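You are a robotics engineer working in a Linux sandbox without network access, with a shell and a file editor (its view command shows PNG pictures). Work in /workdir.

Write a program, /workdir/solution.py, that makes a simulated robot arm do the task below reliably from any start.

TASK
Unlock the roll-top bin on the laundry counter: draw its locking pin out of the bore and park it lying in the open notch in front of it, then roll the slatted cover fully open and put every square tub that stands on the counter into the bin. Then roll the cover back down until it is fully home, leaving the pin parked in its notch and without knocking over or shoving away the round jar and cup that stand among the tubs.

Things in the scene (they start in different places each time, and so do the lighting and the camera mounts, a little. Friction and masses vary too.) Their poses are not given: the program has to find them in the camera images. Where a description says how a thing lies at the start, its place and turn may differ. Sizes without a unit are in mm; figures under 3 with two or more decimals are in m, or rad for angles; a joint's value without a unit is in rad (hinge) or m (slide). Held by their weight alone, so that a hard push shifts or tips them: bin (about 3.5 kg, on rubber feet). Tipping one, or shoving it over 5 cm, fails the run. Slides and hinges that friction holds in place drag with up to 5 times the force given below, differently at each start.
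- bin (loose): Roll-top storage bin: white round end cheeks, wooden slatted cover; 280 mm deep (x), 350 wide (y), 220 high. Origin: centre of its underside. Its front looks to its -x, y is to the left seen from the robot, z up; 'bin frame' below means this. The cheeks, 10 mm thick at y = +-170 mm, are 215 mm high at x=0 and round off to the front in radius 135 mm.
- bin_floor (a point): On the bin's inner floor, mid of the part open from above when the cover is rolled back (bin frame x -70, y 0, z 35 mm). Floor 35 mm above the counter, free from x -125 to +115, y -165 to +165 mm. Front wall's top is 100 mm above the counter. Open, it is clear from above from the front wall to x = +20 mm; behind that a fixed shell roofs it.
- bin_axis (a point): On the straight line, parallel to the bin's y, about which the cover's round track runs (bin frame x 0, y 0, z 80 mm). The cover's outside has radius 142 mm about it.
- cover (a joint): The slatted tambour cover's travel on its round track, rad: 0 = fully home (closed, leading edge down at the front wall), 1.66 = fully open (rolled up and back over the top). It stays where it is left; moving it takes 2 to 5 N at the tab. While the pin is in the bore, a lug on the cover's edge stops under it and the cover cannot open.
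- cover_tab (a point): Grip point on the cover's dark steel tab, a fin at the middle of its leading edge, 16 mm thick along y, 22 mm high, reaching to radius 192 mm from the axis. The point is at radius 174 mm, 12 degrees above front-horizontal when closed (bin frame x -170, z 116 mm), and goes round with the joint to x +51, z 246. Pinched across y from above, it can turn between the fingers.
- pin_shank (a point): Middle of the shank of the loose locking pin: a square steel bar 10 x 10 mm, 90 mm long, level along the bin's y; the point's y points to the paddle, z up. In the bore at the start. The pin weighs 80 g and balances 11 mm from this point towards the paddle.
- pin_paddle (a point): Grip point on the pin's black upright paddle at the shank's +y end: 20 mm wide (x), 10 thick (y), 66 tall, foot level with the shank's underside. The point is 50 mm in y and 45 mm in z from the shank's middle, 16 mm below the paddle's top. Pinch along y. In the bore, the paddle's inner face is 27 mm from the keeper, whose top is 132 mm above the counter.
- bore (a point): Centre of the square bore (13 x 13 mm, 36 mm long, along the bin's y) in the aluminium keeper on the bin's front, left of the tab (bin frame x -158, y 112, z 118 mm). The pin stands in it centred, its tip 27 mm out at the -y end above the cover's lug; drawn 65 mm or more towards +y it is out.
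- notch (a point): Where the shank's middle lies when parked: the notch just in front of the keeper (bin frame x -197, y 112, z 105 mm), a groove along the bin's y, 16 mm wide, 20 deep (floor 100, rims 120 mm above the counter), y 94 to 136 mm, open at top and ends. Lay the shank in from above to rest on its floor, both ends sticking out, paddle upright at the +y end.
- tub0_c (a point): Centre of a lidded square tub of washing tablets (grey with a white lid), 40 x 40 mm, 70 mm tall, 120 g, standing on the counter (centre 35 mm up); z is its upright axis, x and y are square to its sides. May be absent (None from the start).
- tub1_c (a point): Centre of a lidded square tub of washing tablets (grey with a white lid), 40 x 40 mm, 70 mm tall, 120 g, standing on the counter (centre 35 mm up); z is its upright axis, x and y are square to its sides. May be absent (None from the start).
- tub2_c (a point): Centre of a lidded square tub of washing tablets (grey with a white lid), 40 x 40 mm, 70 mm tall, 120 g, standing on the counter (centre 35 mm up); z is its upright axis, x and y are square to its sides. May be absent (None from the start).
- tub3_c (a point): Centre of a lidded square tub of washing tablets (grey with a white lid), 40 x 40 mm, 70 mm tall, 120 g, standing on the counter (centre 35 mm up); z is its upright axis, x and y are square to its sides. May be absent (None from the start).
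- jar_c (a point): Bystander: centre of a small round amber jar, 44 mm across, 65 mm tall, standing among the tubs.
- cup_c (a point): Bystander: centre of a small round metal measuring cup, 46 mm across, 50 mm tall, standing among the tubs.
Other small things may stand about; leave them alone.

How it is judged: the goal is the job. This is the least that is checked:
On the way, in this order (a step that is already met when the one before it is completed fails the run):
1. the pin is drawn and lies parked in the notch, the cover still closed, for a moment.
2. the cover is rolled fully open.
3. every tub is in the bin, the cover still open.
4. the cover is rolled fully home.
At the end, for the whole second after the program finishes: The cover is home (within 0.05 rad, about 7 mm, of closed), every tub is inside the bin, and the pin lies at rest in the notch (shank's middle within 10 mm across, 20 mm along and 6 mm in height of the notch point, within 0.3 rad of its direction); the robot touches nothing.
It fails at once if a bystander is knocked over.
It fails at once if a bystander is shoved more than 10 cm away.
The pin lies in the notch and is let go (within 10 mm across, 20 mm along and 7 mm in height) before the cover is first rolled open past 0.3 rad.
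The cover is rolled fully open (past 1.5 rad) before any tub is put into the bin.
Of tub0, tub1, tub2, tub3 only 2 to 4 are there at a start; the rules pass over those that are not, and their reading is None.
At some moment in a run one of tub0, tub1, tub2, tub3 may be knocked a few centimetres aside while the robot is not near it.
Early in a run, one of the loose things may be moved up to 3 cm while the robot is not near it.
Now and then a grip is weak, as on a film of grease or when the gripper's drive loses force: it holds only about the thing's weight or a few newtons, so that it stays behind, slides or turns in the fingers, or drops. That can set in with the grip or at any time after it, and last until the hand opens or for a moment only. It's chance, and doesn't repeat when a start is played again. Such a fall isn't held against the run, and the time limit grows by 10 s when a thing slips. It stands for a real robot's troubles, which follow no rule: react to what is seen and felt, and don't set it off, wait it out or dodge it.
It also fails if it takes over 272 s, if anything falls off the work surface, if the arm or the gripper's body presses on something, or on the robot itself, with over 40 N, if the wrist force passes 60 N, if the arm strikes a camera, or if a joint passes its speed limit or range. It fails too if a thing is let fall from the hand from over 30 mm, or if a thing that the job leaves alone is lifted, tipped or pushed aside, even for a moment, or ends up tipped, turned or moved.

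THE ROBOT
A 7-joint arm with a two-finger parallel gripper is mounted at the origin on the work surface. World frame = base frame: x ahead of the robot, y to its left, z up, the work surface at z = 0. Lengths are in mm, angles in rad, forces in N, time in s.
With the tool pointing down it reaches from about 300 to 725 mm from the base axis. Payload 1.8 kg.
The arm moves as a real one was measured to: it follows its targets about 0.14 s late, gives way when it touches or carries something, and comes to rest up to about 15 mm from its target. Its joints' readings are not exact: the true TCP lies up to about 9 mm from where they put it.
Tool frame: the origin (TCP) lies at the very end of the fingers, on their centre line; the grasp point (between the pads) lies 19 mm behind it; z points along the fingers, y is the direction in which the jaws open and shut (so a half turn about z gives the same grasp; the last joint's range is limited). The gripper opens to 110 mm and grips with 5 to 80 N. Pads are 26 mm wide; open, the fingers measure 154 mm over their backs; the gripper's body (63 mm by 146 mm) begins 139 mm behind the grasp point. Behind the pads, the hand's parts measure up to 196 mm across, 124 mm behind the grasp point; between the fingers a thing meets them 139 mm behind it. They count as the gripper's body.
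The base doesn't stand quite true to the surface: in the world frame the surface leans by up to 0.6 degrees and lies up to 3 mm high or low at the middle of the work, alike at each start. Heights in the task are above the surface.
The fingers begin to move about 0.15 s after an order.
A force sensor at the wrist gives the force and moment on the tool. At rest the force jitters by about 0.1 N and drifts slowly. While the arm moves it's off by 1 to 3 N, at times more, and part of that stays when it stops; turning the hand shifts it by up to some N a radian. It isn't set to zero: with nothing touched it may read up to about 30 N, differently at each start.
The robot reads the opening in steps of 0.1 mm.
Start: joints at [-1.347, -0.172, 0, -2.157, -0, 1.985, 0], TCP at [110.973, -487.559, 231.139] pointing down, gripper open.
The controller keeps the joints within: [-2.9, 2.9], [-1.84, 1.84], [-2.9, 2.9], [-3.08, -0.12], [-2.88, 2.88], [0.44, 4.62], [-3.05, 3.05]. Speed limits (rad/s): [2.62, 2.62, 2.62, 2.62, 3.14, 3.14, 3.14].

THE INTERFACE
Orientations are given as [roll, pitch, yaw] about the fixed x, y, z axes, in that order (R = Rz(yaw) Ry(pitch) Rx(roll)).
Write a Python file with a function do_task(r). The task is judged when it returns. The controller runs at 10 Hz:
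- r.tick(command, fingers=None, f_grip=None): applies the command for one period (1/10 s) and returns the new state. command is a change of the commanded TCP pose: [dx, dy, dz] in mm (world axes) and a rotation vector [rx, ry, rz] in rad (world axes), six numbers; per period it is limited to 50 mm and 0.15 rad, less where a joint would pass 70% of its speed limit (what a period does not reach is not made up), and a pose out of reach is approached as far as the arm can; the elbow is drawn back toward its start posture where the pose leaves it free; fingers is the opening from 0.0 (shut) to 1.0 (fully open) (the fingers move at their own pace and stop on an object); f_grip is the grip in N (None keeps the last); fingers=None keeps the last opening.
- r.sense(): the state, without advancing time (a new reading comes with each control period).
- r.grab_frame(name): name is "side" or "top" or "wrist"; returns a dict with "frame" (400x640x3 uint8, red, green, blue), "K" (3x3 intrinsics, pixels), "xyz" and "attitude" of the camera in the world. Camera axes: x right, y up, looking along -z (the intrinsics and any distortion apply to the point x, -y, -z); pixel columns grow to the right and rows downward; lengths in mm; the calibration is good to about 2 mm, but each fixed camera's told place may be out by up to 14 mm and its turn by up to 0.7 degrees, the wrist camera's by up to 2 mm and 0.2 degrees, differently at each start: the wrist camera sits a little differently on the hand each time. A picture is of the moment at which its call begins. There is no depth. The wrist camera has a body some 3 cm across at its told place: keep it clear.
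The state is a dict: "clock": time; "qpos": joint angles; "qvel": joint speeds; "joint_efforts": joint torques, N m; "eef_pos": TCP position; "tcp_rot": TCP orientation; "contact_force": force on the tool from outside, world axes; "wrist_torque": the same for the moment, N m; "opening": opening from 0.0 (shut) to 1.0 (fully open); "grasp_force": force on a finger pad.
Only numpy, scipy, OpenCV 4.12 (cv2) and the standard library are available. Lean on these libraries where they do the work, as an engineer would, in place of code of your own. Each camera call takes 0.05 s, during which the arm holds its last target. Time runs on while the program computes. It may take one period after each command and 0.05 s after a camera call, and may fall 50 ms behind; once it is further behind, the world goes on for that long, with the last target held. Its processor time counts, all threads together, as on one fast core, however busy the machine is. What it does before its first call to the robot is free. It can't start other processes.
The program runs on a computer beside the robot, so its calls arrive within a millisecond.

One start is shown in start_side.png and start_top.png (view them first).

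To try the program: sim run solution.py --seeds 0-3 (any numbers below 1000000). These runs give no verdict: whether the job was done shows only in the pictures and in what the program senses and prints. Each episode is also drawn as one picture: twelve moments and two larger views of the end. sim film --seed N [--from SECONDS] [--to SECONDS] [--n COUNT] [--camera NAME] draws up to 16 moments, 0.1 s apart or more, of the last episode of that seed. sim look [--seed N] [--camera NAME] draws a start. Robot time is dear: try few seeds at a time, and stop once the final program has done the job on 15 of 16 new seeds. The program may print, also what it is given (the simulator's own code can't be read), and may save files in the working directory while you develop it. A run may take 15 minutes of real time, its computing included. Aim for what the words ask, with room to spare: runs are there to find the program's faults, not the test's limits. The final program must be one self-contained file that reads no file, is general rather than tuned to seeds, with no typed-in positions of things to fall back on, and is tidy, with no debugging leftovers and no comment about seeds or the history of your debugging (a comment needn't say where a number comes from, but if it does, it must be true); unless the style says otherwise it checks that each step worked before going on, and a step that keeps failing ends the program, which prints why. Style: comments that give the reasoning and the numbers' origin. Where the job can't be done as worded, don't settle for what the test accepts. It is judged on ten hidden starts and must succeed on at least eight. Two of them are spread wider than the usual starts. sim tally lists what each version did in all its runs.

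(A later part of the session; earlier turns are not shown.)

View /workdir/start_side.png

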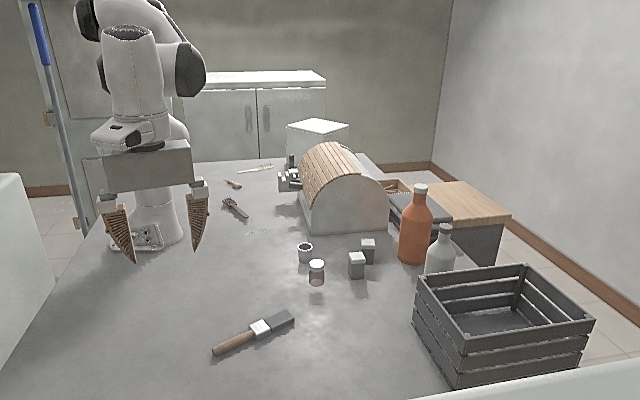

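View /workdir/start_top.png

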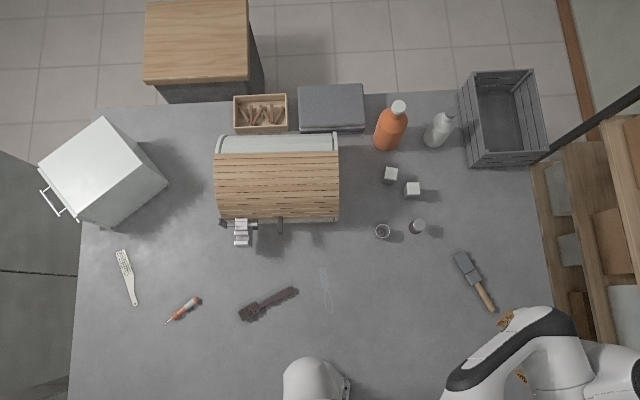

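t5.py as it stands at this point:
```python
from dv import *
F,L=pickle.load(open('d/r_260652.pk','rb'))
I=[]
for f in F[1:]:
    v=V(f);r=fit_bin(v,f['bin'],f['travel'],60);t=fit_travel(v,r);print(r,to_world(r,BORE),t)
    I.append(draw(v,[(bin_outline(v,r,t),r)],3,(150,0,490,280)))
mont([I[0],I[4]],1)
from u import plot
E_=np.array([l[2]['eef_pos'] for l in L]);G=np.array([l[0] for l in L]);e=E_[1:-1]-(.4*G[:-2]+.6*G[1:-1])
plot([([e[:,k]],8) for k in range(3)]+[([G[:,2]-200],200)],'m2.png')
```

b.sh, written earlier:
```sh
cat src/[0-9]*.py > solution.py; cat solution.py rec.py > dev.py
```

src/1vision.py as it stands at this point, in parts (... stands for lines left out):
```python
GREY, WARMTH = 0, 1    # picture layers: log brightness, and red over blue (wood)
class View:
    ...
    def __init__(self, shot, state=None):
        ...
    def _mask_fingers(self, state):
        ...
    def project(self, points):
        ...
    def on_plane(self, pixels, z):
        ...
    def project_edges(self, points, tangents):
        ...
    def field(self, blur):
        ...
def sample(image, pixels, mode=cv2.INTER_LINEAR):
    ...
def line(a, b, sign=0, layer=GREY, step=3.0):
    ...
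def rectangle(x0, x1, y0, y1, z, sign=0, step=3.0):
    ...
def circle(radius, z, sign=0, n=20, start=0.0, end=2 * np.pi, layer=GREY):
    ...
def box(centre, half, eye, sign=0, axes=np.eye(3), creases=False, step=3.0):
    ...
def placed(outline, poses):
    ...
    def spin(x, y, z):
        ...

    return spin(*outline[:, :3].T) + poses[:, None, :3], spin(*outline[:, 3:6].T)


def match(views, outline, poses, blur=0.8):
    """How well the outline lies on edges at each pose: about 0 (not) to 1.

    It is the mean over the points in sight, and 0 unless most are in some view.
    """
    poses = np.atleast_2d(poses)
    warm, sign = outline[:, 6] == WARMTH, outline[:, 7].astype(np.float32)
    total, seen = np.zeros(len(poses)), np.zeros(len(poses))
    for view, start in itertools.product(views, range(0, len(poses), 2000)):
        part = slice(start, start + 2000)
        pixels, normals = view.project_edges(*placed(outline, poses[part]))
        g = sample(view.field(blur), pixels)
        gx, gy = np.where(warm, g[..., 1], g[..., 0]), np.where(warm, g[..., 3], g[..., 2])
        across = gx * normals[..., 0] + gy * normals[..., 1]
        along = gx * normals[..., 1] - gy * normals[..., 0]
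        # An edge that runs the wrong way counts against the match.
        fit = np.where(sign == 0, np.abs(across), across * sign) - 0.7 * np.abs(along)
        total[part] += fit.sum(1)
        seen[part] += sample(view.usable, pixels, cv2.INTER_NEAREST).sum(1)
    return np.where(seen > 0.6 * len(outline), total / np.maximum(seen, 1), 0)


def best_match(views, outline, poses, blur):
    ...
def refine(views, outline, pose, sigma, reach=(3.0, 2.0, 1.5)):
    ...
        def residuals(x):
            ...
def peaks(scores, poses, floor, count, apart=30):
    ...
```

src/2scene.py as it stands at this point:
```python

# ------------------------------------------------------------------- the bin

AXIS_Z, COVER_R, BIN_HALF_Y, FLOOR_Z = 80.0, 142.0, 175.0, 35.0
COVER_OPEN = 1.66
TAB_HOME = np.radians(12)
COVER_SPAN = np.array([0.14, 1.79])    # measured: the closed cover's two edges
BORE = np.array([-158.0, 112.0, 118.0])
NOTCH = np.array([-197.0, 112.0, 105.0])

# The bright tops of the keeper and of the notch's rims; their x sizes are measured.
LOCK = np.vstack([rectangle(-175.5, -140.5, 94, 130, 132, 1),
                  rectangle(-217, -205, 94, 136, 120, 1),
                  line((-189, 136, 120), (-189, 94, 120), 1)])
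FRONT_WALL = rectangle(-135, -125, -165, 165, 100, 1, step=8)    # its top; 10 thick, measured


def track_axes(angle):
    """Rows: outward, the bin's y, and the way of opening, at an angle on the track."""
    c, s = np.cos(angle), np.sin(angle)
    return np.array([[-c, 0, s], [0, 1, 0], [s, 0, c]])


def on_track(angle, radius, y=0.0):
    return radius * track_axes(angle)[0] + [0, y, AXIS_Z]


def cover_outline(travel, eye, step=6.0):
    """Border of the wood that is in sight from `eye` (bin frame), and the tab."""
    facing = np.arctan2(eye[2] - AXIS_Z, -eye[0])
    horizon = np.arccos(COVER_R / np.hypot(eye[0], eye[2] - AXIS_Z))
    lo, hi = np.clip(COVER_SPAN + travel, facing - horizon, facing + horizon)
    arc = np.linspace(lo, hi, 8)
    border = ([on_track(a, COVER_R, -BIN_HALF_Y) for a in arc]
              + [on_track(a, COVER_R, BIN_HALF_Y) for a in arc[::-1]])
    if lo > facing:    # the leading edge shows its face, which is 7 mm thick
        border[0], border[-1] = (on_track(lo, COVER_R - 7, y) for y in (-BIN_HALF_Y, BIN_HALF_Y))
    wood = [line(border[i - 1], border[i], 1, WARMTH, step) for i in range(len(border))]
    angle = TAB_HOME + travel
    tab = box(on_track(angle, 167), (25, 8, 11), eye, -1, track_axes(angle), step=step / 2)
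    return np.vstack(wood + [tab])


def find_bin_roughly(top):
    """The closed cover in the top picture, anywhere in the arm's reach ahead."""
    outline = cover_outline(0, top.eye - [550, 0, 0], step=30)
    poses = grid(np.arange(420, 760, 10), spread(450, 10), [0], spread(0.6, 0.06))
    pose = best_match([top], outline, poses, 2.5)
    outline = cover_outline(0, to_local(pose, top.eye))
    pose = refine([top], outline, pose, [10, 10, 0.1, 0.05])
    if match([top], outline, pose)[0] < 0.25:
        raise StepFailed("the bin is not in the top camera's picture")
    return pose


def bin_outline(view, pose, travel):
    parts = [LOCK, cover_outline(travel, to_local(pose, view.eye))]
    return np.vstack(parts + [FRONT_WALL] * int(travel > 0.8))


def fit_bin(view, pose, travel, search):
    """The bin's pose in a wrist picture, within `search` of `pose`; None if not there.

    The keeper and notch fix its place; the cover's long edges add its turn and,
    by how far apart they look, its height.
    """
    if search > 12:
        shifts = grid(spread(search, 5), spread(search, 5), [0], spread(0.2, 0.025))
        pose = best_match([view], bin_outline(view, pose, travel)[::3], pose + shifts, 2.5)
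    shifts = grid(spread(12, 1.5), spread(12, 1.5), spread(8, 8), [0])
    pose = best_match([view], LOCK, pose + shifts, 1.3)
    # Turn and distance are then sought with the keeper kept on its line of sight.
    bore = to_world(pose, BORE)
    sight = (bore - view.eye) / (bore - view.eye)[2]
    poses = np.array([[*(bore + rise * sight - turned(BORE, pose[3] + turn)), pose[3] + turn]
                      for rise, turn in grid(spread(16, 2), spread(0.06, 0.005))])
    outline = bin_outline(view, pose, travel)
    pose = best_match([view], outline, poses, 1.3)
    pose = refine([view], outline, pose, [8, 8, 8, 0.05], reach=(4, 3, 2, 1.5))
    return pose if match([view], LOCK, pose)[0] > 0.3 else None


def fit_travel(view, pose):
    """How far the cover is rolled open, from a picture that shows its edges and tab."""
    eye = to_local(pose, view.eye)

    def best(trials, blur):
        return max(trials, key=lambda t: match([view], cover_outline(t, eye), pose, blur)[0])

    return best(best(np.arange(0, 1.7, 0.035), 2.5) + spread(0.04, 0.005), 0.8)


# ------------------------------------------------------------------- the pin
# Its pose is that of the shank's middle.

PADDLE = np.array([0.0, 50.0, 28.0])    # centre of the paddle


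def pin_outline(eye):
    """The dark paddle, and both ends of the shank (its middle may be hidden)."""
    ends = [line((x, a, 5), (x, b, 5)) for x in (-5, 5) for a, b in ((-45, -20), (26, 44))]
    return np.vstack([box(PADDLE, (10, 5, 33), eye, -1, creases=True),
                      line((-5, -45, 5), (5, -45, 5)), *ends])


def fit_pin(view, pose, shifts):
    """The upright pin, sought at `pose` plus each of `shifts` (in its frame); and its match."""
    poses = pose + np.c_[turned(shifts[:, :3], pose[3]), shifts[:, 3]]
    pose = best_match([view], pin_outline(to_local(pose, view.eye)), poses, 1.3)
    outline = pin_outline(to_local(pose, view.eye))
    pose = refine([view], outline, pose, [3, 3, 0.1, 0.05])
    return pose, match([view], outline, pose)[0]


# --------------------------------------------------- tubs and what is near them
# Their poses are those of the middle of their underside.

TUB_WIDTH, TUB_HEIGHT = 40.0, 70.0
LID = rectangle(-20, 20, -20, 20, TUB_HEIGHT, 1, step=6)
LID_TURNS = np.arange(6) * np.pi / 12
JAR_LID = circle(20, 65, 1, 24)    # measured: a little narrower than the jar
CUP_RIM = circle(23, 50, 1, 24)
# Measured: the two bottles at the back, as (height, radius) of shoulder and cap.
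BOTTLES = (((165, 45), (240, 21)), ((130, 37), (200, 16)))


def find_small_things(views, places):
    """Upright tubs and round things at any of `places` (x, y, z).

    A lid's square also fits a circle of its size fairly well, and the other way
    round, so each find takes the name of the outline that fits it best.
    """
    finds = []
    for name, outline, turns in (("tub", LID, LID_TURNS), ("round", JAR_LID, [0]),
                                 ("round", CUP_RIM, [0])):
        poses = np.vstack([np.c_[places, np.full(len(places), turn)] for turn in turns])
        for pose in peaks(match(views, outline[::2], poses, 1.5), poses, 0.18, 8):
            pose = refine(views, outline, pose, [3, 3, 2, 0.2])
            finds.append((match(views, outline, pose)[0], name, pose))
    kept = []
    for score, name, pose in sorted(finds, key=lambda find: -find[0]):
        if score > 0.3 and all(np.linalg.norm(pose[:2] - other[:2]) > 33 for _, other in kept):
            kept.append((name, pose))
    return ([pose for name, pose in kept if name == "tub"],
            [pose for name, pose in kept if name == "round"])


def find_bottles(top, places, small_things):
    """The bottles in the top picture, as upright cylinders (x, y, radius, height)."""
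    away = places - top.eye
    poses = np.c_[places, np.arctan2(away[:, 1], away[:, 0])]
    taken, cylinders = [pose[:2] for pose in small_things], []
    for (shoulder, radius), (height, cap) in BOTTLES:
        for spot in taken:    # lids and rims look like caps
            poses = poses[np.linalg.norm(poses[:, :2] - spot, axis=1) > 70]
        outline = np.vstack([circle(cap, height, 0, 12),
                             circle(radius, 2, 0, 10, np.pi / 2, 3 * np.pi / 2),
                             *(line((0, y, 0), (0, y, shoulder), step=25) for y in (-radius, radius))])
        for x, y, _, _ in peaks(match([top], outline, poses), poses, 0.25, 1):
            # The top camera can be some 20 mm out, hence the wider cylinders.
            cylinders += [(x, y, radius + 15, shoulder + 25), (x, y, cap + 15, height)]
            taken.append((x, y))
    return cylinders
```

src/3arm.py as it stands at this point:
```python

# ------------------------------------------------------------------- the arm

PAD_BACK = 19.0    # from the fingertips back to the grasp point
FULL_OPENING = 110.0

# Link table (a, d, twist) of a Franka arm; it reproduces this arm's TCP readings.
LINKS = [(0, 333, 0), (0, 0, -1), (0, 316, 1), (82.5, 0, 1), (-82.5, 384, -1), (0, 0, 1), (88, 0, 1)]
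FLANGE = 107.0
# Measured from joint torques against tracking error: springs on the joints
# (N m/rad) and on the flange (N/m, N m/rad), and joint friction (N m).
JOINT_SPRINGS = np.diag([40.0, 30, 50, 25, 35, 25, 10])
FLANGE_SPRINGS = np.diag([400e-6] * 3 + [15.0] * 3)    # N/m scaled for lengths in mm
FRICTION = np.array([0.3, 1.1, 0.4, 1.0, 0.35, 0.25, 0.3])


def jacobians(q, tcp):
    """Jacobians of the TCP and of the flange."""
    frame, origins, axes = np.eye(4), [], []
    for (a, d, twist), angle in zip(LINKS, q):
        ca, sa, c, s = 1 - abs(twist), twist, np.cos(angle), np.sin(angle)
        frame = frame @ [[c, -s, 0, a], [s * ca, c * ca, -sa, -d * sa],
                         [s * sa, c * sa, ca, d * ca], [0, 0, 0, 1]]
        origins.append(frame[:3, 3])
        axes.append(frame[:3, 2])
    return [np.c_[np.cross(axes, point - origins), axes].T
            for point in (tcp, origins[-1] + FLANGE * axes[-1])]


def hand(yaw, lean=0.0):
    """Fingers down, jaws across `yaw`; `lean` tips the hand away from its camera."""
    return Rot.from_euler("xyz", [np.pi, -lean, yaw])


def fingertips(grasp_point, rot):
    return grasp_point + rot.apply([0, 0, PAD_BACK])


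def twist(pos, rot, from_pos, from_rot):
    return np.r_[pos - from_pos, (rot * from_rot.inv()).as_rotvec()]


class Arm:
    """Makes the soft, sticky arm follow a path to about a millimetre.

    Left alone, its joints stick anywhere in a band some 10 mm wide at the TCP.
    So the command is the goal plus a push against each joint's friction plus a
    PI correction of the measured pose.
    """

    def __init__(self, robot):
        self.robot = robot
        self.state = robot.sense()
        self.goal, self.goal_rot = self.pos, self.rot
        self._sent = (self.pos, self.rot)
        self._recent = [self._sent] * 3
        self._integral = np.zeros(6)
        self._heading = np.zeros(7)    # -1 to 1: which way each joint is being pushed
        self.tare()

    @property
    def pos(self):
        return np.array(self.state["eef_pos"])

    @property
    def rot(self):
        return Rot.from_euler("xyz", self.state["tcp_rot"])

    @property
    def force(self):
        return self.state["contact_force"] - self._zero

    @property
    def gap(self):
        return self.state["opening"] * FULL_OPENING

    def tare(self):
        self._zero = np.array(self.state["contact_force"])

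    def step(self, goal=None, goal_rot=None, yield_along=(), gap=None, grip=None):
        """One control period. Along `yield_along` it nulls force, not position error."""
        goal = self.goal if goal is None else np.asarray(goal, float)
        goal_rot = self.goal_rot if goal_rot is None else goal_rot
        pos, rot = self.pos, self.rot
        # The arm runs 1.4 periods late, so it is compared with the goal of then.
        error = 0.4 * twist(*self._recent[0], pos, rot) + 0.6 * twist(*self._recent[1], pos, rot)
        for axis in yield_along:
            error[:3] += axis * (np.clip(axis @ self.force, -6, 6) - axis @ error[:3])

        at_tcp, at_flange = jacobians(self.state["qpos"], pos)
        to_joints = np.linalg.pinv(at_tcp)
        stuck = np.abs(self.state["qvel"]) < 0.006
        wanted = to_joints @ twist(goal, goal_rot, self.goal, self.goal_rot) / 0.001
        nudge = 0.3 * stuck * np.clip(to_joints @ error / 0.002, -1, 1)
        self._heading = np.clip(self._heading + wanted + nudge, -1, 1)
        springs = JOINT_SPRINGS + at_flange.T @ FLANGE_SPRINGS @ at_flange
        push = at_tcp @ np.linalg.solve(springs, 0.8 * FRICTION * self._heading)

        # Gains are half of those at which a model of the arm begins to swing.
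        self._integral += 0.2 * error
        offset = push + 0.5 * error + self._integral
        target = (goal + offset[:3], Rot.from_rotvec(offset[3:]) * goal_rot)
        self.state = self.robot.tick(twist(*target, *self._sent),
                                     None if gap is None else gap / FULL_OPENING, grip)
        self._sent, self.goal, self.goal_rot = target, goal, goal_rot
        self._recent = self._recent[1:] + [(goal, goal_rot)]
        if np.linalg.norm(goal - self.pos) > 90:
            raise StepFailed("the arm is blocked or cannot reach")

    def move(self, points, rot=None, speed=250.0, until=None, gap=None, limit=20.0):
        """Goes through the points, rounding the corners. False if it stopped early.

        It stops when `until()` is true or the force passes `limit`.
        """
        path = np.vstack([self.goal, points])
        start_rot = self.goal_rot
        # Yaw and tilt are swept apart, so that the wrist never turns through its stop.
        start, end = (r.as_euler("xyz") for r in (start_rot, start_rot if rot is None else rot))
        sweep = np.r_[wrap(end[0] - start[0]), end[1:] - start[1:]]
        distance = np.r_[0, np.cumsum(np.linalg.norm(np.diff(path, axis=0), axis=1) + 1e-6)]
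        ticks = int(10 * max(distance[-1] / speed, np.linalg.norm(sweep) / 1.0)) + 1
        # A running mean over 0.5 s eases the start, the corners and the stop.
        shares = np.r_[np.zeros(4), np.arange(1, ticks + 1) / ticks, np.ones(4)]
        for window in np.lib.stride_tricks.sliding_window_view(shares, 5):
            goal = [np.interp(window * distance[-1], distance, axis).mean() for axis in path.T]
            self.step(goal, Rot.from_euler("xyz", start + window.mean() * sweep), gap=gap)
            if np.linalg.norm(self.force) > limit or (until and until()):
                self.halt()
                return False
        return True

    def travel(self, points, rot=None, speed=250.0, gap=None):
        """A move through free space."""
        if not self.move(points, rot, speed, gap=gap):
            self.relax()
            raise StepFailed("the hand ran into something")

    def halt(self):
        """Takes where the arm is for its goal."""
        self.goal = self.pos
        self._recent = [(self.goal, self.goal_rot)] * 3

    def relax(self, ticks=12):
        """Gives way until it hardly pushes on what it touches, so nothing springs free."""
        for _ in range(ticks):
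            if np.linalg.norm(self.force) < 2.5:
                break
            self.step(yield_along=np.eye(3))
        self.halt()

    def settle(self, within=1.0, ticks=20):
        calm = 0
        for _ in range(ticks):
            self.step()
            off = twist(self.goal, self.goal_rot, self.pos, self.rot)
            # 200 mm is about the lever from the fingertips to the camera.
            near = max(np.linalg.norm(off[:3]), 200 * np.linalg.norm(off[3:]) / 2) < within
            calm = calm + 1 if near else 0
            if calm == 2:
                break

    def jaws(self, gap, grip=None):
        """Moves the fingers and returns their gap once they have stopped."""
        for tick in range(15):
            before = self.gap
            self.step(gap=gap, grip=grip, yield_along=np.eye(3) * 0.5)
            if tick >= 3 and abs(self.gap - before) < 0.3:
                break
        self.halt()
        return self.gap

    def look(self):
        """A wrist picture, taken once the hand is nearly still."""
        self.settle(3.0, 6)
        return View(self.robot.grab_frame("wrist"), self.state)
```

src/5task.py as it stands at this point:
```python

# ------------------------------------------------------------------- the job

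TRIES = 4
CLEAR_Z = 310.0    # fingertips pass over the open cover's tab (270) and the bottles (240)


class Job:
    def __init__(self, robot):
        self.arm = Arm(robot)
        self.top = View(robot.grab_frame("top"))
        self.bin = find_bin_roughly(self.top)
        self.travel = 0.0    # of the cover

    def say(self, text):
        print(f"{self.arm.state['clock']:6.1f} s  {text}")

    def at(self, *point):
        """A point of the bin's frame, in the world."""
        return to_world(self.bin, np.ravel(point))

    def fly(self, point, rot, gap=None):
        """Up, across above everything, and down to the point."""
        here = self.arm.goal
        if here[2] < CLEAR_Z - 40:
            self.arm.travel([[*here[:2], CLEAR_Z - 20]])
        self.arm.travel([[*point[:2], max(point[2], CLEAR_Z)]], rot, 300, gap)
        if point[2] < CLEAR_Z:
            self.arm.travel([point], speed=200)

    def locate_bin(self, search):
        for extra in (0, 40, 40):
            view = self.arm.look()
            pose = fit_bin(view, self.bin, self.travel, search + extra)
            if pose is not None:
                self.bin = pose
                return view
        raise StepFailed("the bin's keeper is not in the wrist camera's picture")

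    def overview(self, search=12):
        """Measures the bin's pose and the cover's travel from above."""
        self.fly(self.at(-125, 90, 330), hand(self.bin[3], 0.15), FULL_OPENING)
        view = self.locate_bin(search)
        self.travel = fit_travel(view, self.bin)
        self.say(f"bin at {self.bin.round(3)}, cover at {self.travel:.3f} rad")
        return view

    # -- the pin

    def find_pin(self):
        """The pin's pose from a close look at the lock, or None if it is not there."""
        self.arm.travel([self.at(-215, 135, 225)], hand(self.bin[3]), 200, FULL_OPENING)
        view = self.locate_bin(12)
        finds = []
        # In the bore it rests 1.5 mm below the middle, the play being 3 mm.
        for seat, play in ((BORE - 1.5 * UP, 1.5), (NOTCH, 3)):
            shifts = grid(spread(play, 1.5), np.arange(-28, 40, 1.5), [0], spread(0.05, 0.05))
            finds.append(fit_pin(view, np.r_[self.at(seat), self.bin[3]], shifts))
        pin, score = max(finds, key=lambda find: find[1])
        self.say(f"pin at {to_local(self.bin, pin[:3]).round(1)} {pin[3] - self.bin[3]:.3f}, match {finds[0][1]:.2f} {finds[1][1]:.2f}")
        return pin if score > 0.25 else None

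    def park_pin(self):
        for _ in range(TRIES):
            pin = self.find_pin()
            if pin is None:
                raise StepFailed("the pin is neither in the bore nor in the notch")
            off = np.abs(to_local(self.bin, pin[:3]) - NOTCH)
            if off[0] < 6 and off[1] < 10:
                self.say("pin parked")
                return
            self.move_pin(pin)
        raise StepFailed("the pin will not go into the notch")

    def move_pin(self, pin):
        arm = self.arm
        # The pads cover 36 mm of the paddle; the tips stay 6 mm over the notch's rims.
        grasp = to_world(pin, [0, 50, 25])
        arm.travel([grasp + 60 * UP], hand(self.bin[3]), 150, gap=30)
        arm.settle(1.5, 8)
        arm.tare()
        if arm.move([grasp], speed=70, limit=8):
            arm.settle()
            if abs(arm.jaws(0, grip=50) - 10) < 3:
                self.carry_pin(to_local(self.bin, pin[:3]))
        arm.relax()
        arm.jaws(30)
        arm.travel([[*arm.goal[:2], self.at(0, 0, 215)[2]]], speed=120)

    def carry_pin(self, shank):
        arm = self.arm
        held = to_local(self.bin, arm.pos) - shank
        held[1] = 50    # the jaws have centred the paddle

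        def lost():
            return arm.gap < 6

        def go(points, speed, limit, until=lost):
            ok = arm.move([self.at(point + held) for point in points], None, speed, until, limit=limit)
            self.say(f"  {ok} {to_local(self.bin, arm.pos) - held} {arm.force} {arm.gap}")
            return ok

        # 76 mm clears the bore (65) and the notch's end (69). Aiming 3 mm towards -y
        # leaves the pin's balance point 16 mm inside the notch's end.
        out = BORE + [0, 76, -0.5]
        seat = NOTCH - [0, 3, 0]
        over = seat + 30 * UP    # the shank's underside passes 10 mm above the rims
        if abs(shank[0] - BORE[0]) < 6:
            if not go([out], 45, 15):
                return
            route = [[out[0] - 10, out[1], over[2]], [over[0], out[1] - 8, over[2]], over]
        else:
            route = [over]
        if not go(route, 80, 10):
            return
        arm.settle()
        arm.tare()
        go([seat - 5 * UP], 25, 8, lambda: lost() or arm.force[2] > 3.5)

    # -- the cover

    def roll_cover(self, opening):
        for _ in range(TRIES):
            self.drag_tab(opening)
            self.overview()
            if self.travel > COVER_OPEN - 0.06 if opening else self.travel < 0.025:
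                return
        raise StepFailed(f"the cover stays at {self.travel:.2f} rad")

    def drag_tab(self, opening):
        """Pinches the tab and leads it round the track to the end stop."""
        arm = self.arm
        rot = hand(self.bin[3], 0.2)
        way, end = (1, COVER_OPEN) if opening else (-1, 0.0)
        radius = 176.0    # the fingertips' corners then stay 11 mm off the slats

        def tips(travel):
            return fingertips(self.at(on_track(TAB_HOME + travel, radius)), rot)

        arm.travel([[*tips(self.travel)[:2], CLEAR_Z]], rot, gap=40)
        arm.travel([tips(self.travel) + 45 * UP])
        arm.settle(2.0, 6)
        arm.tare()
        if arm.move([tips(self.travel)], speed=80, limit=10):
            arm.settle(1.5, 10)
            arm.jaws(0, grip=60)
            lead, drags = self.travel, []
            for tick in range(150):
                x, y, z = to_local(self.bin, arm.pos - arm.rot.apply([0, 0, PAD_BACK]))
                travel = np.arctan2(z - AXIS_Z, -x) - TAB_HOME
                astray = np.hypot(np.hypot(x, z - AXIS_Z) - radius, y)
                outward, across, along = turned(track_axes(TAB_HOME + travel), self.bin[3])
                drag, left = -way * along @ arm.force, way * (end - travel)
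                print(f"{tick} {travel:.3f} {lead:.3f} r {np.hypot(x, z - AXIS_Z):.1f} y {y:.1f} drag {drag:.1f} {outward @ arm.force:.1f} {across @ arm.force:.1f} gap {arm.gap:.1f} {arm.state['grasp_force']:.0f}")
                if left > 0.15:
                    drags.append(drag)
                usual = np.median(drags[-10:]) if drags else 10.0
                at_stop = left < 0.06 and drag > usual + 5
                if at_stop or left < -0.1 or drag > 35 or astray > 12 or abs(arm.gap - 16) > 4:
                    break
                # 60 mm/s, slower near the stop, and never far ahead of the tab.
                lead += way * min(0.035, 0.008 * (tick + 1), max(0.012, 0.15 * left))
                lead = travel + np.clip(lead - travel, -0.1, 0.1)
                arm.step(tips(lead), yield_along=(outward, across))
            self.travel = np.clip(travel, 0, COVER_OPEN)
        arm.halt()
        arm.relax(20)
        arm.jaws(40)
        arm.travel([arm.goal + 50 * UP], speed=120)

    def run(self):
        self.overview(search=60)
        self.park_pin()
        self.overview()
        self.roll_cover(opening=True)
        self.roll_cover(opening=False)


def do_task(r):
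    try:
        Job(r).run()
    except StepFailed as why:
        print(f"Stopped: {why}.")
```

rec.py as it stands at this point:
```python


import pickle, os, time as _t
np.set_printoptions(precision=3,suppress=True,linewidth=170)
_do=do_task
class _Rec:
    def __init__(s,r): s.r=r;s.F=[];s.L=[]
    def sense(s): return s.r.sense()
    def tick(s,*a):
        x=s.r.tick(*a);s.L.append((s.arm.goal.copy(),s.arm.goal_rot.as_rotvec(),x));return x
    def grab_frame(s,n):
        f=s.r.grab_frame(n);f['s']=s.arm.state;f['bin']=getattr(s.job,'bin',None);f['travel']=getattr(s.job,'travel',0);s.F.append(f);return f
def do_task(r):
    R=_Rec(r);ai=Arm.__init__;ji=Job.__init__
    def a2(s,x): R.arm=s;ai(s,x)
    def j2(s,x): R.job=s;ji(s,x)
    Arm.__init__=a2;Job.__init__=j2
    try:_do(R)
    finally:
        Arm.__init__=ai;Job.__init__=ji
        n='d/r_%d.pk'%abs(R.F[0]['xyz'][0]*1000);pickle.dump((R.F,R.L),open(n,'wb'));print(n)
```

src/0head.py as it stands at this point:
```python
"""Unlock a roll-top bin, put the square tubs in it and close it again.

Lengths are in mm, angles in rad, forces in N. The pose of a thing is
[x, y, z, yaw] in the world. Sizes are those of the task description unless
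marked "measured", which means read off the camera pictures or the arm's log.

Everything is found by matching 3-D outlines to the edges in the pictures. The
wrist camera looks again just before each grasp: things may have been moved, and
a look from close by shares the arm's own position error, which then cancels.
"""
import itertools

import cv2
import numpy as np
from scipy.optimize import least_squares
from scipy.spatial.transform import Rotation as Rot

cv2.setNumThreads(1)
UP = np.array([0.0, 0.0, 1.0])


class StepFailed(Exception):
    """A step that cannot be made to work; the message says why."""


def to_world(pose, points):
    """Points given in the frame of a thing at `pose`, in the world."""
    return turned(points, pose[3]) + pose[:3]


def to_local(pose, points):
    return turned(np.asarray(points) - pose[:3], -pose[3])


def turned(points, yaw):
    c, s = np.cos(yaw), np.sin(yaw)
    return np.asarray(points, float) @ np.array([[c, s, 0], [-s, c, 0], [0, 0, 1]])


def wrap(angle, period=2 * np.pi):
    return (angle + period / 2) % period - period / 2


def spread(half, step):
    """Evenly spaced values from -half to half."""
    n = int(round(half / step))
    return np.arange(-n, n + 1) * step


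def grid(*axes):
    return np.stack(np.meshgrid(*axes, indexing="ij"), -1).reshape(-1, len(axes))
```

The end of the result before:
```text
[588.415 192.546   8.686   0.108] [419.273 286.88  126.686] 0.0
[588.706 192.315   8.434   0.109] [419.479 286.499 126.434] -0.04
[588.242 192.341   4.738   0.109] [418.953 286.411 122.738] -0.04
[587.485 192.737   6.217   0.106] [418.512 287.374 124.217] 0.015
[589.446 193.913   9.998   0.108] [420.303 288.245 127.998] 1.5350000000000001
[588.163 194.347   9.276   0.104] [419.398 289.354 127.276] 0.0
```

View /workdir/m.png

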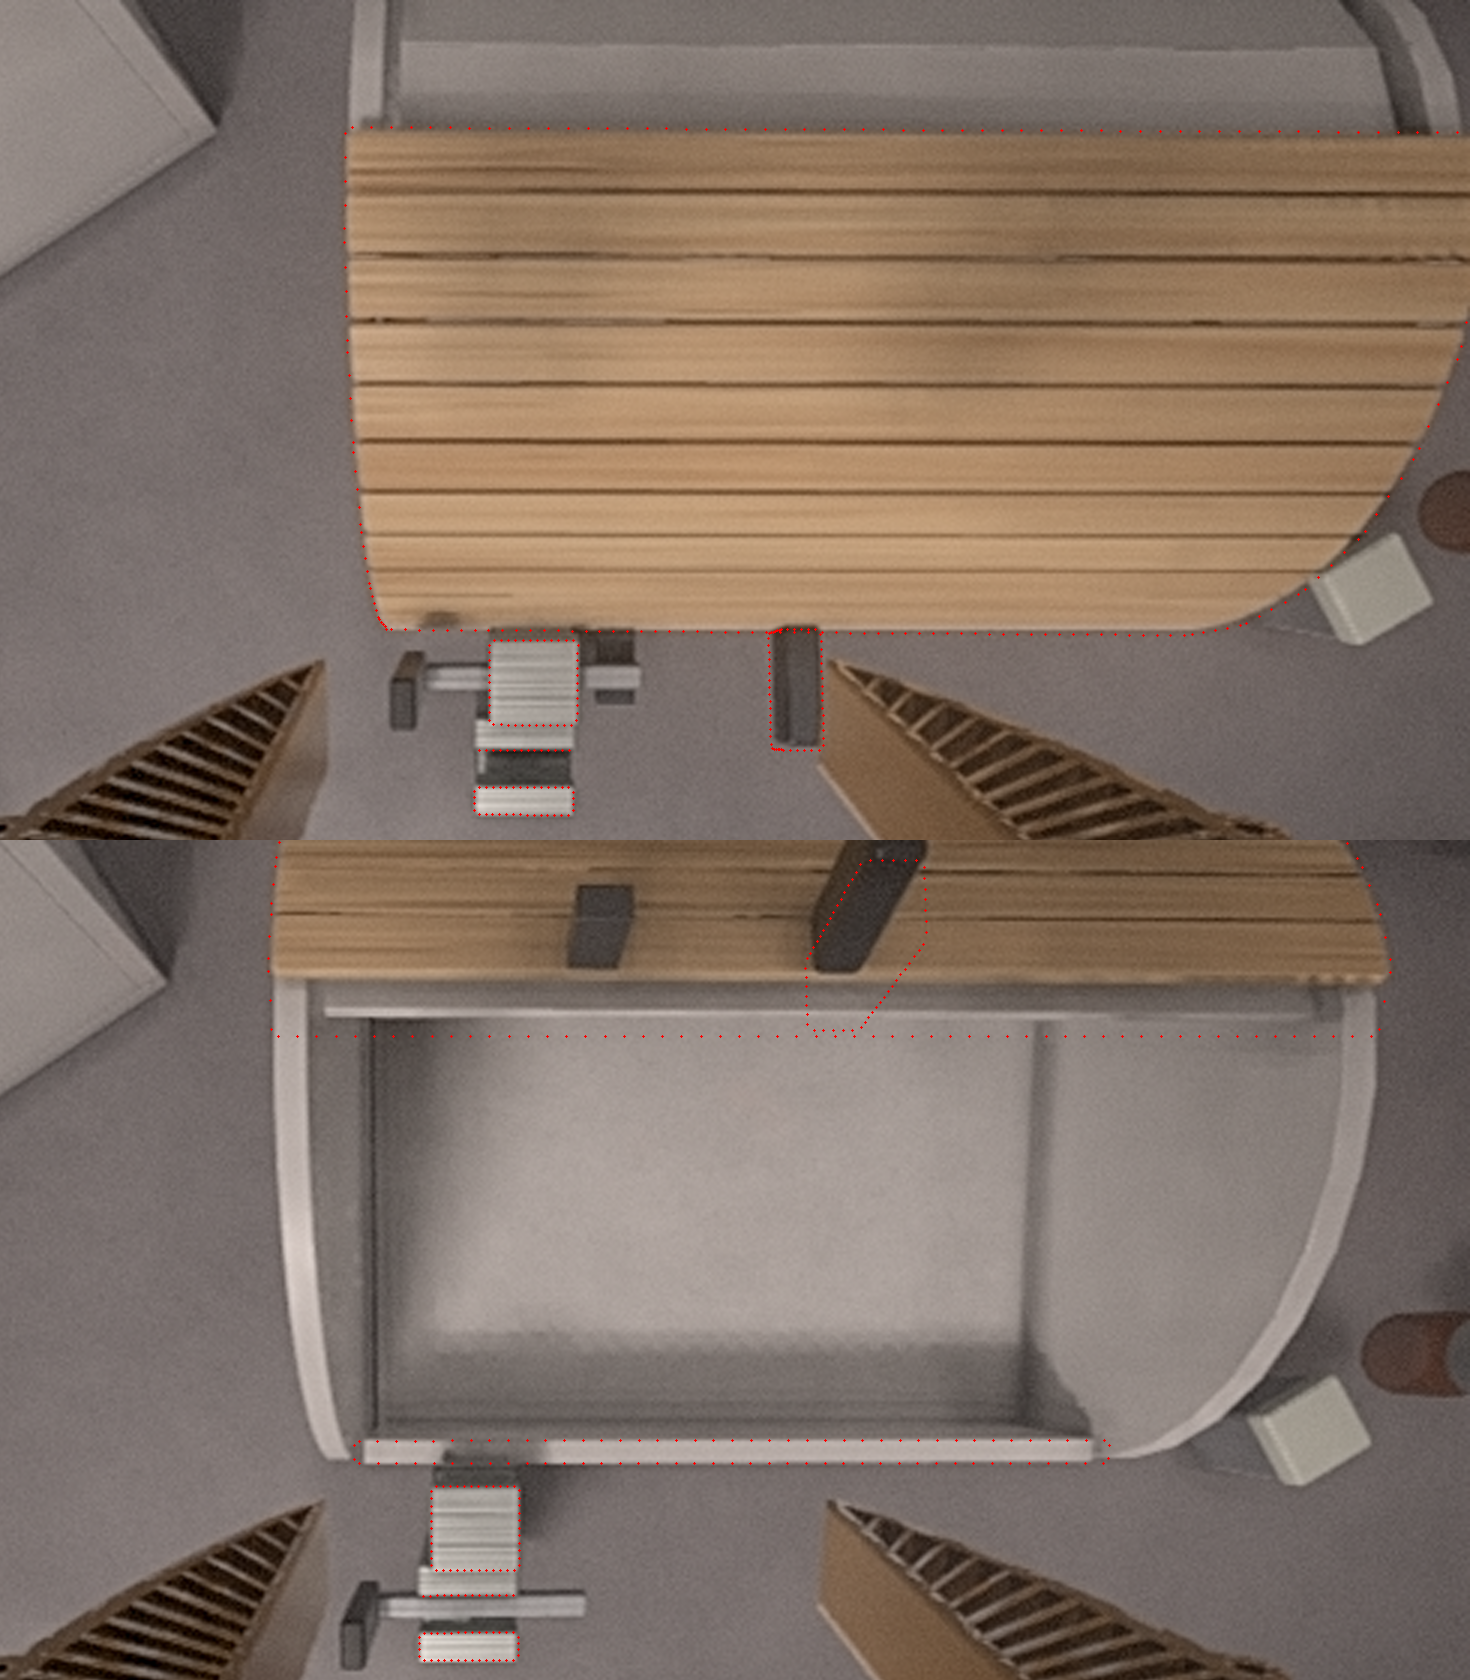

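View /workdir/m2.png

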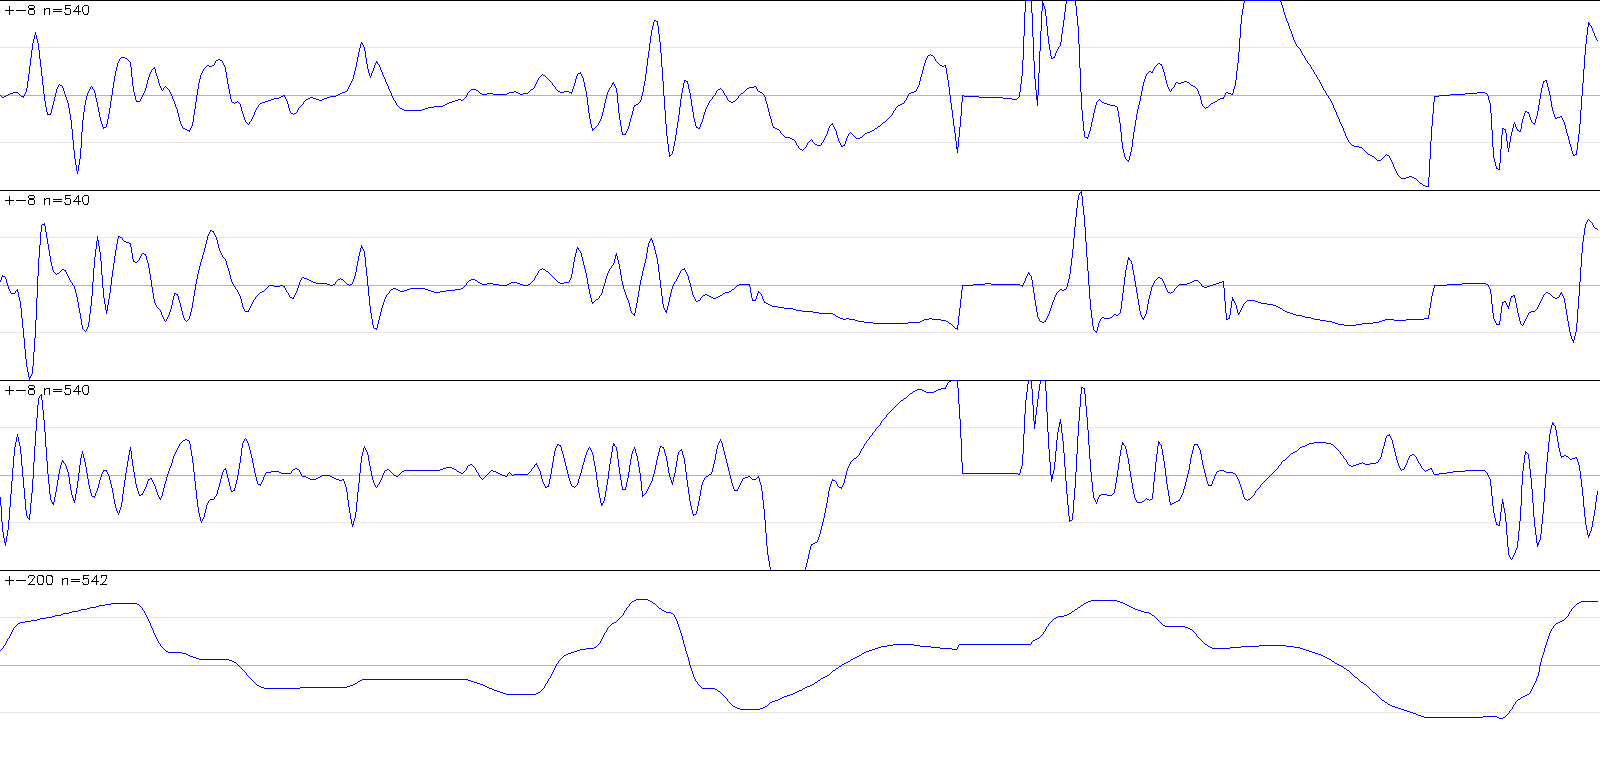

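```bash
cd /workdir; python3 - <<'E'
def sub(fn,*pairs):
    s=open(fn).read()
    for a,b in pairs:
        assert a in s,(fn,a); s=s.replace(a,b)
    open(fn,'w').write(s)
sub('src/1vision.py',("    return np.where(seen > 0.6 * len(outline), total / np.maximum(seen, 1), 0)","    return total / np.maximum(seen, len(outline))"),
("    It is the mean over the points in sight, and 0 unless most are in some view.\n","    It is the mean over the views that show it; a part no view shows counts 0.\n"))
sub('src/2scene.py',("-135, -125, -165, 165, 100, 1, step=8)    # its top; 10 thick, measured","-135, -125, -160, 160, 100, 1, step=8)    # its top, measured"))
s=open('src/3arm.py').read()
a=s.index('    def relax(');b=s.index('    def settle(')
s=s[:a]+'''    def relax(self):
        """Takes back the push built up since the last tare, so nothing springs free."""
        loaded = self._integral.copy()
        for share in np.linspace(0.25, 1, 4):
            self.halt()
            self.step()
            self._integral = loaded + share * (self._unloaded - loaded)
        self.halt()

'''+s[b:]
open('src/3arm.py','w').write(s)
sub('src/3arm.py',('''    def tare(self):
        self._zero = np.array(self.state["contact_force"])''','''    def tare(self):
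        """Notes the present state, at rest and touching nothing, as free of load."""
        self._zero = np.array(self.state["contact_force"])
        self._unloaded = self._integral.copy()'''),("0.5 * error + self._integral","0.4 * error + self._integral"),("Gains are half of","Gains are about half of"))
sub('src/5task.py',("hand(self.bin[3], 0.15), FULL","hand(self.bin[3], 0.05), FULL"),("arm.halt()\n        arm.relax(20)","arm.relax()"),("radius = 176.0    # the fingertips' corners then stay 11 mm off the slats","radius = 174.0    # the fingertips' corners then stay 9 mm off the slats"),
("abs(arm.jaws(0, grip=50) - 10) < 3","5 < arm.jaws(0, grip=50) < 13"),("arm.gap < 6","arm.gap < 5"),("abs(arm.gap - 16) > 4","not 10 < arm.gap < 20"),("astray > 12","astray > 16"),
("fit_travel(view, self.bin)","np.clip(fit_travel(view, self.bin), 0, COVER_OPEN)"),
("        self.travel = 0.0    # of the cover\n",'''        self.travel = 0.0    # of the cover
        self.counter_z = None    # as the arm sees it
        self.tubs, self.rounds, self.bottles = [], [], []
        self.free_slots = list(SLOTS)
'''),
("TRIES = 4\n",'''TRIES = 4
# Places for tubs on the bin's floor, the back row first. The rows are staggered so
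# that the fingers pass the tubs already there; the back row keeps to the middle,
# as the cheeks are high enough there to meet the hand's body.
SLOTS = ((-42, 45), (-42, -45), (-90, 105), (-90, -105), (-90, 0))
'''))
s=open('src/5task.py').read()
a=s.index('                print(f"{tick}');b=s.index('\n',a)
s=s[:a]+s[b+1:]
s=s.replace("            self.travel = np.clip(travel, 0, COVER_OPEN)\n","""            self.say(f"  drag end {tick} {travel:.3f} max {max(drags, default=0):.1f} now {drag:.1f} astray {astray:.1f} gap {arm.gap:.1f}")
            self.travel = np.clip(travel, 0, COVER_OPEN)
""")
a=s.index('    def run(self)');b=s.index('def do_task')
s=s[:a]+'''    # -- the tubs

    def open_counter(self, z, step):
        """Places on the counter that the arm can reach, outside the bin and its lock."""
        places = grid(np.arange(240, 780, step), np.arange(-640, 400, step), z)
        x, y, _ = to_local(self.bin, places).T
        reach = np.linalg.norm(places[:, :2], axis=1)
        under_bin = (x > -150) & (y > -BIN_HALF_Y - 15) | (x > -260) & (y > 40)
        return places[~under_bin & (reach > 260) & (reach < 820)]

    def survey(self):
        """Finds the tubs and round things from three sides; parallax rules out flat things."""
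        views = []
        for x, y in ((370, -400), (500, -300), self.at(-230, -250, 0)[:2]):
            self.fly(np.array([x, y, 330.0]), hand(0, 0.1), FULL_OPENING)
            views.append(self.arm.look())
        # The counter can seem 12 mm high or low: 9 from the joints, 3 from the base.
        levels = [-6, 6] if self.counter_z is None else [self.counter_z]
        self.tubs, self.rounds = find_small_things(views, self.open_counter(levels, 4))
        if self.counter_z is None and self.tubs:
            self.counter_z = np.median([pose[2] for pose in self.tubs + self.rounds])
        self.say(f"{len(self.tubs)} tubs and {len(self.rounds)} round things on the counter")
        print(np.array(self.tubs + self.rounds))
        return views

    def look_again(self, tub, within):
        """The tub from close by, if it still stands within that distance of its place."""
        places = tub[:3] + grid(spread(within + 60, 3), spread(within + 60, 3), [0])
        tubs, rounds = find_small_things([self.arm.look()], places, tub[2])
        self.rounds = rounds + [old for old in self.rounds
                                if all(apart(old, new) > 35 for new in rounds)]
        nearest = min(tubs, key=lambda pose: apart(pose, tub), default=None)
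        return nearest if nearest is not None and apart(nearest, tub) < within else None

    def plan(self, tub):
        others = [(*pose[:2], 28, 70) for pose in self.tubs + self.rounds if apart(pose, tub) > 35]
        return plan_grasp(tub, others + self.bottles, self.bin)

    def pick(self, tub):
        """Grips the tub and returns the hand's lean, or None if that did not work."""
        arm = self.arm
        _, yaw, lean = self.plan(tub)
        self.fly(tub[:3] + 280 * UP, hand(yaw, lean), FULL_OPENING)
        tub = self.look_again(tub, 60)
        if tub is None:
            return None
        room, yaw, lean = self.plan(tub)
        self.say(f"tub at {tub.round(2)}: {room:.0f} mm of room, yaw {yaw:.2f} lean {lean}")
        rot = hand(yaw, lean)

        def tips(rise):
            return fingertips(tub[:3] + (TUB_GRIP_Z + rise) * UP, rot)

        arm.travel([tips(250)], rot, gap=TUB_GAP)
        arm.travel([tips(80)], speed=200)
        tub = self.look_again(tub, 15)
        if tub is None:
            return None
        self.say(f"  again {tub.round(2)}")
        rot = hand(yaw + wrap(tub[3] - yaw, np.pi / 2), lean)
        arm.travel([tips(60)], rot, 80)
        arm.settle(1.5, 10)
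        arm.tare()
        if arm.move([tips(0)], speed=70, limit=6):
            arm.settle(1.5, 8)
            if abs(arm.jaws(0, grip=40) - TUB_WIDTH) < 6:
                return lean
        self.let_go()
        return None

    def let_go(self):
        self.arm.relax()
        self.arm.jaws(TUB_GAP)
        self.arm.travel([self.arm.goal + 80 * UP], speed=120)

    def stow(self, lean):
        """Carries the tub in the hand into the bin. True if it was set down there."""
        arm = self.arm
        rot = hand(self.bin[3], lean)

        def lost():
            return arm.gap < TUB_WIDTH - 10

        def tips(x, y, underside):
            return fingertips(self.at(x, y, underside + TUB_GRIP_Z), rot)

        # It goes round the cheek and over the front wall (100) rather than over the
        # cheek (215), so that a tub that slips does not fall far.
        height = 135.0
        x, y, _ = to_local(self.bin, arm.goal)
        route = [tips(min(x, -185), y, height), tips(-185, max(y, -110), height)]
        carried = (arm.move([[*arm.goal[:2], route[0][2]]], speed=150, until=lost, limit=12)
                   and arm.move(route[:1], speed=180, until=lost, limit=12))
        route = route[1:]
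        while carried and self.free_slots:
            slot = self.free_slots[0]
            if not arm.move(route + [tips(*slot, height)], rot, 180, lost, limit=12):
                break
            route = []
            arm.settle(2.0, 10)
            arm.tare()

            def landed():
                return lost() or arm.force[2] > 3.5

            if arm.move([tips(*slot, FLOOR_Z + 15)], speed=80, until=landed, limit=10):
                arm.move([tips(*slot, FLOOR_Z - 15)], speed=25, until=landed, limit=10)
            self.free_slots.pop(0)
            short = arm.pos[2] - tips(*slot, FLOOR_Z)[2]
            self.say(f"  landed {short:.1f} {arm.force} {arm.gap:.1f}")
            # A tub that has slid in the fingers lands early, but by less than the
            # 40 mm that a fallen tub underneath it would make.
            if lost() or short < 32:
                self.let_go()
                return True
            arm.relax()
            carried = arm.move([tips(*slot, height)], speed=100, until=lost)
        self.say(f"  lost {arm.gap:.1f} {arm.force} {to_local(self.bin, arm.pos)}")
        if not lost():
            raise StepFailed("the way into the bin is blocked")
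        return False

    def stow_tubs(self):
        wanted, stowed = len(self.tubs), 0
        for _ in range(TRIES + 1):
            while self.tubs:
                # The tub with the most room goes first, which frees the others.
                self.tubs.sort(key=lambda tub: self.plan(tub)[0])
                lean = self.pick(self.tubs.pop())
                if lean is None or not self.stow(lean):
                    self.say("missed a tub")
                    break
                stowed += 1
            self.survey()
            if not self.tubs:
                self.say(f"{stowed} of {wanted} tubs stowed")
                return
        raise StepFailed("a tub is still on the counter")

    def run(self):
        self.survey()
        self.bottles = find_bottles(self.top, self.open_counter([0], 3), self.tubs + self.rounds)
        self.overview(search=60)
        self.park_pin()
        self.roll_cover(opening=True)
        self.stow_tubs()
        self.overview()
        self.roll_cover(opening=False)
        self.say("done")


'''+s[b:]
open('src/5task.py','w').write(s)
sub('src/2scene.py',("def find_small_things(views, places):","def find_small_things(views, places, level=None):"),
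("[3, 3, 2, 0.2])","[3, 3, 3 if len(views) > 1 else 0.1, 0.2])"),("np.linalg.norm(pose[:2] - other[:2]) > 33","apart(pose, other) > 33"),(", level=None",""))
sub('src/5task.py',("places, tub[2])","places)"))
sub('src/0head.py',("def spread(",'''def apart(a, b):
    """Distance between two poses, seen from above."""
    return np.linalg.norm(a[:2] - b[:2])


def spread('''))
E
cat > src/4plan.py <<'E'

# ---------------------------------------------------------- grasps for the tubs

TUB_GAP = 58.0    # 9 mm to spare on each side
TUB_GRIP_Z = 47.0    # over the tub's middle, so it hangs; the tips clear flat clutter

# Points on the hand (tool frame, from the grasp point), opened to TUB_GAP: the
# fingers' backs, the parts and body behind them, and the camera.
HAND_POINTS = np.vstack([
    grid((-13, 0, 13), (-44, 44), (19, 0)),
    grid((-13, 0, 13), (-51, 51), (-25, -50)),
    grid((-16, 16), (-65, 65), (-80,)),
    grid((-32, 0, 32), np.linspace(-90, 90, 7), (-124, -160, -200)),
    grid((60, 100), (-40, 0), (-185, -220))])


def bin_distance(points):
    """Roughly how far points (bin frame) are from the bin, cover and tab included."""
    x, y, z = points.T
    round_part = np.hypot(x, np.maximum(z - AXIS_Z, 0)) - COVER_R
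    return np.maximum(round_part, np.abs(y) - BIN_HALF_Y)


def plan_grasp(tub, cylinders, bin_pose):
    """(room, yaw, lean) of the best way to grip the tub across two of its sides.

    Leaning about the jaws' axis keeps the pads flat on the tub and swings the
    hand's body away from the bin or a bottle. There is always some lean, which
    later keeps the camera off the open cover's tab.
    """
    grasp = tub[:3] + TUB_GRIP_Z * UP
    bearing = np.arctan2(tub[1], tub[0])
    options = []
    for quarter, lean in itertools.product(range(4), (0.15, 0.3, 0.45)):
        yaw = bearing + wrap(tub[3] + quarter * np.pi / 2 - bearing)
        rot = hand(yaw, lean)
        # The last joint turns 3.05 either way; the wrist, 330 mm up the hand, reaches 725.
        wrist = np.linalg.norm((grasp - rot.apply([0, 0, 330]))[:2])
        if abs(yaw - bearing) > 2.4:
            continue
        points = grasp + rot.apply(HAND_POINTS)
        room = bin_distance(to_local(bin_pose, points)).min()
        for x, y, radius, height in cylinders:
            beside = np.hypot(points[:, 0] - x, points[:, 1] - y) - radius
            room = min(room, np.maximum(beside, points[:, 2] - tub[2] - height).min())
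        # Beyond 22 mm of room, the smaller lean and turn are worth more.
        cost = 12 * lean + 2 * abs(yaw - bin_pose[3]) + max(0, wrist - 700, 260 - wrist)
        options.append((min(room, 22) - cost, room, yaw, lean))
    return max(options)[1:]

E
sed -i 's/s.L.append((s.arm.goal.copy()/s.L.append((s.arm.goal.copy()/' rec.py; python3 t5.py; sh b.sh; time sim run dev.py --seeds 20
```

```text
[588.415 192.546   8.686   0.108] [419.273 286.88  126.686] 0.0
[588.706 192.315   8.434   0.109] [419.479 286.499 126.434] 0.0
[588.252 192.4     4.877   0.11 ] [418.956 286.458 122.877] 0.015
[587.485 192.737   6.217   0.106] [418.512 287.374 124.217] 0.015
[589.431 193.943   9.996   0.108] [420.304 288.305 127.996] 1.6600000000000001
[588.184 194.415   9.095   0.104] [419.399 289.386 127.095] 0.0
seed 20: ran (14.47 s, 3.48 s of it while the program computed)
  peaks (forces smoothed over 0.04 s; joint_speed as a share of its limit): {'wrist_N': 1.47, 'joint_speed': 0.36}
  printed:
       6.3 s  4 tubs and 2 round things on the counter
    [[ 428.332 -196.101   -1.481    0.569]
     [ 550.779 -137.358    0.169   -0.068]
     [ 631.381 -335.312   -6.036   -0.116]
     [ 483.885 -393.929    5.612    0.233]
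     [ 577.646 -395.42     2.768   -0.209]
     [ 425.843 -332.395    2.027   -0.   ]]
      11.2 s  bin at [604.836 109.816   6.957   0.013], cover at 0.000 rad
      13.0 s  pin at [-158.2  111.5  116.5] 0.011, match 0.21 0.05
    Stopped: the pin is neither in the bore nor in the notch.
    d/r_297424.pk
seed 20 drawn, picture: /workdir/pics/film_4_20.png
1 run

real	0m33.406s
user	0m0.031s
sys	0m0.004s
```

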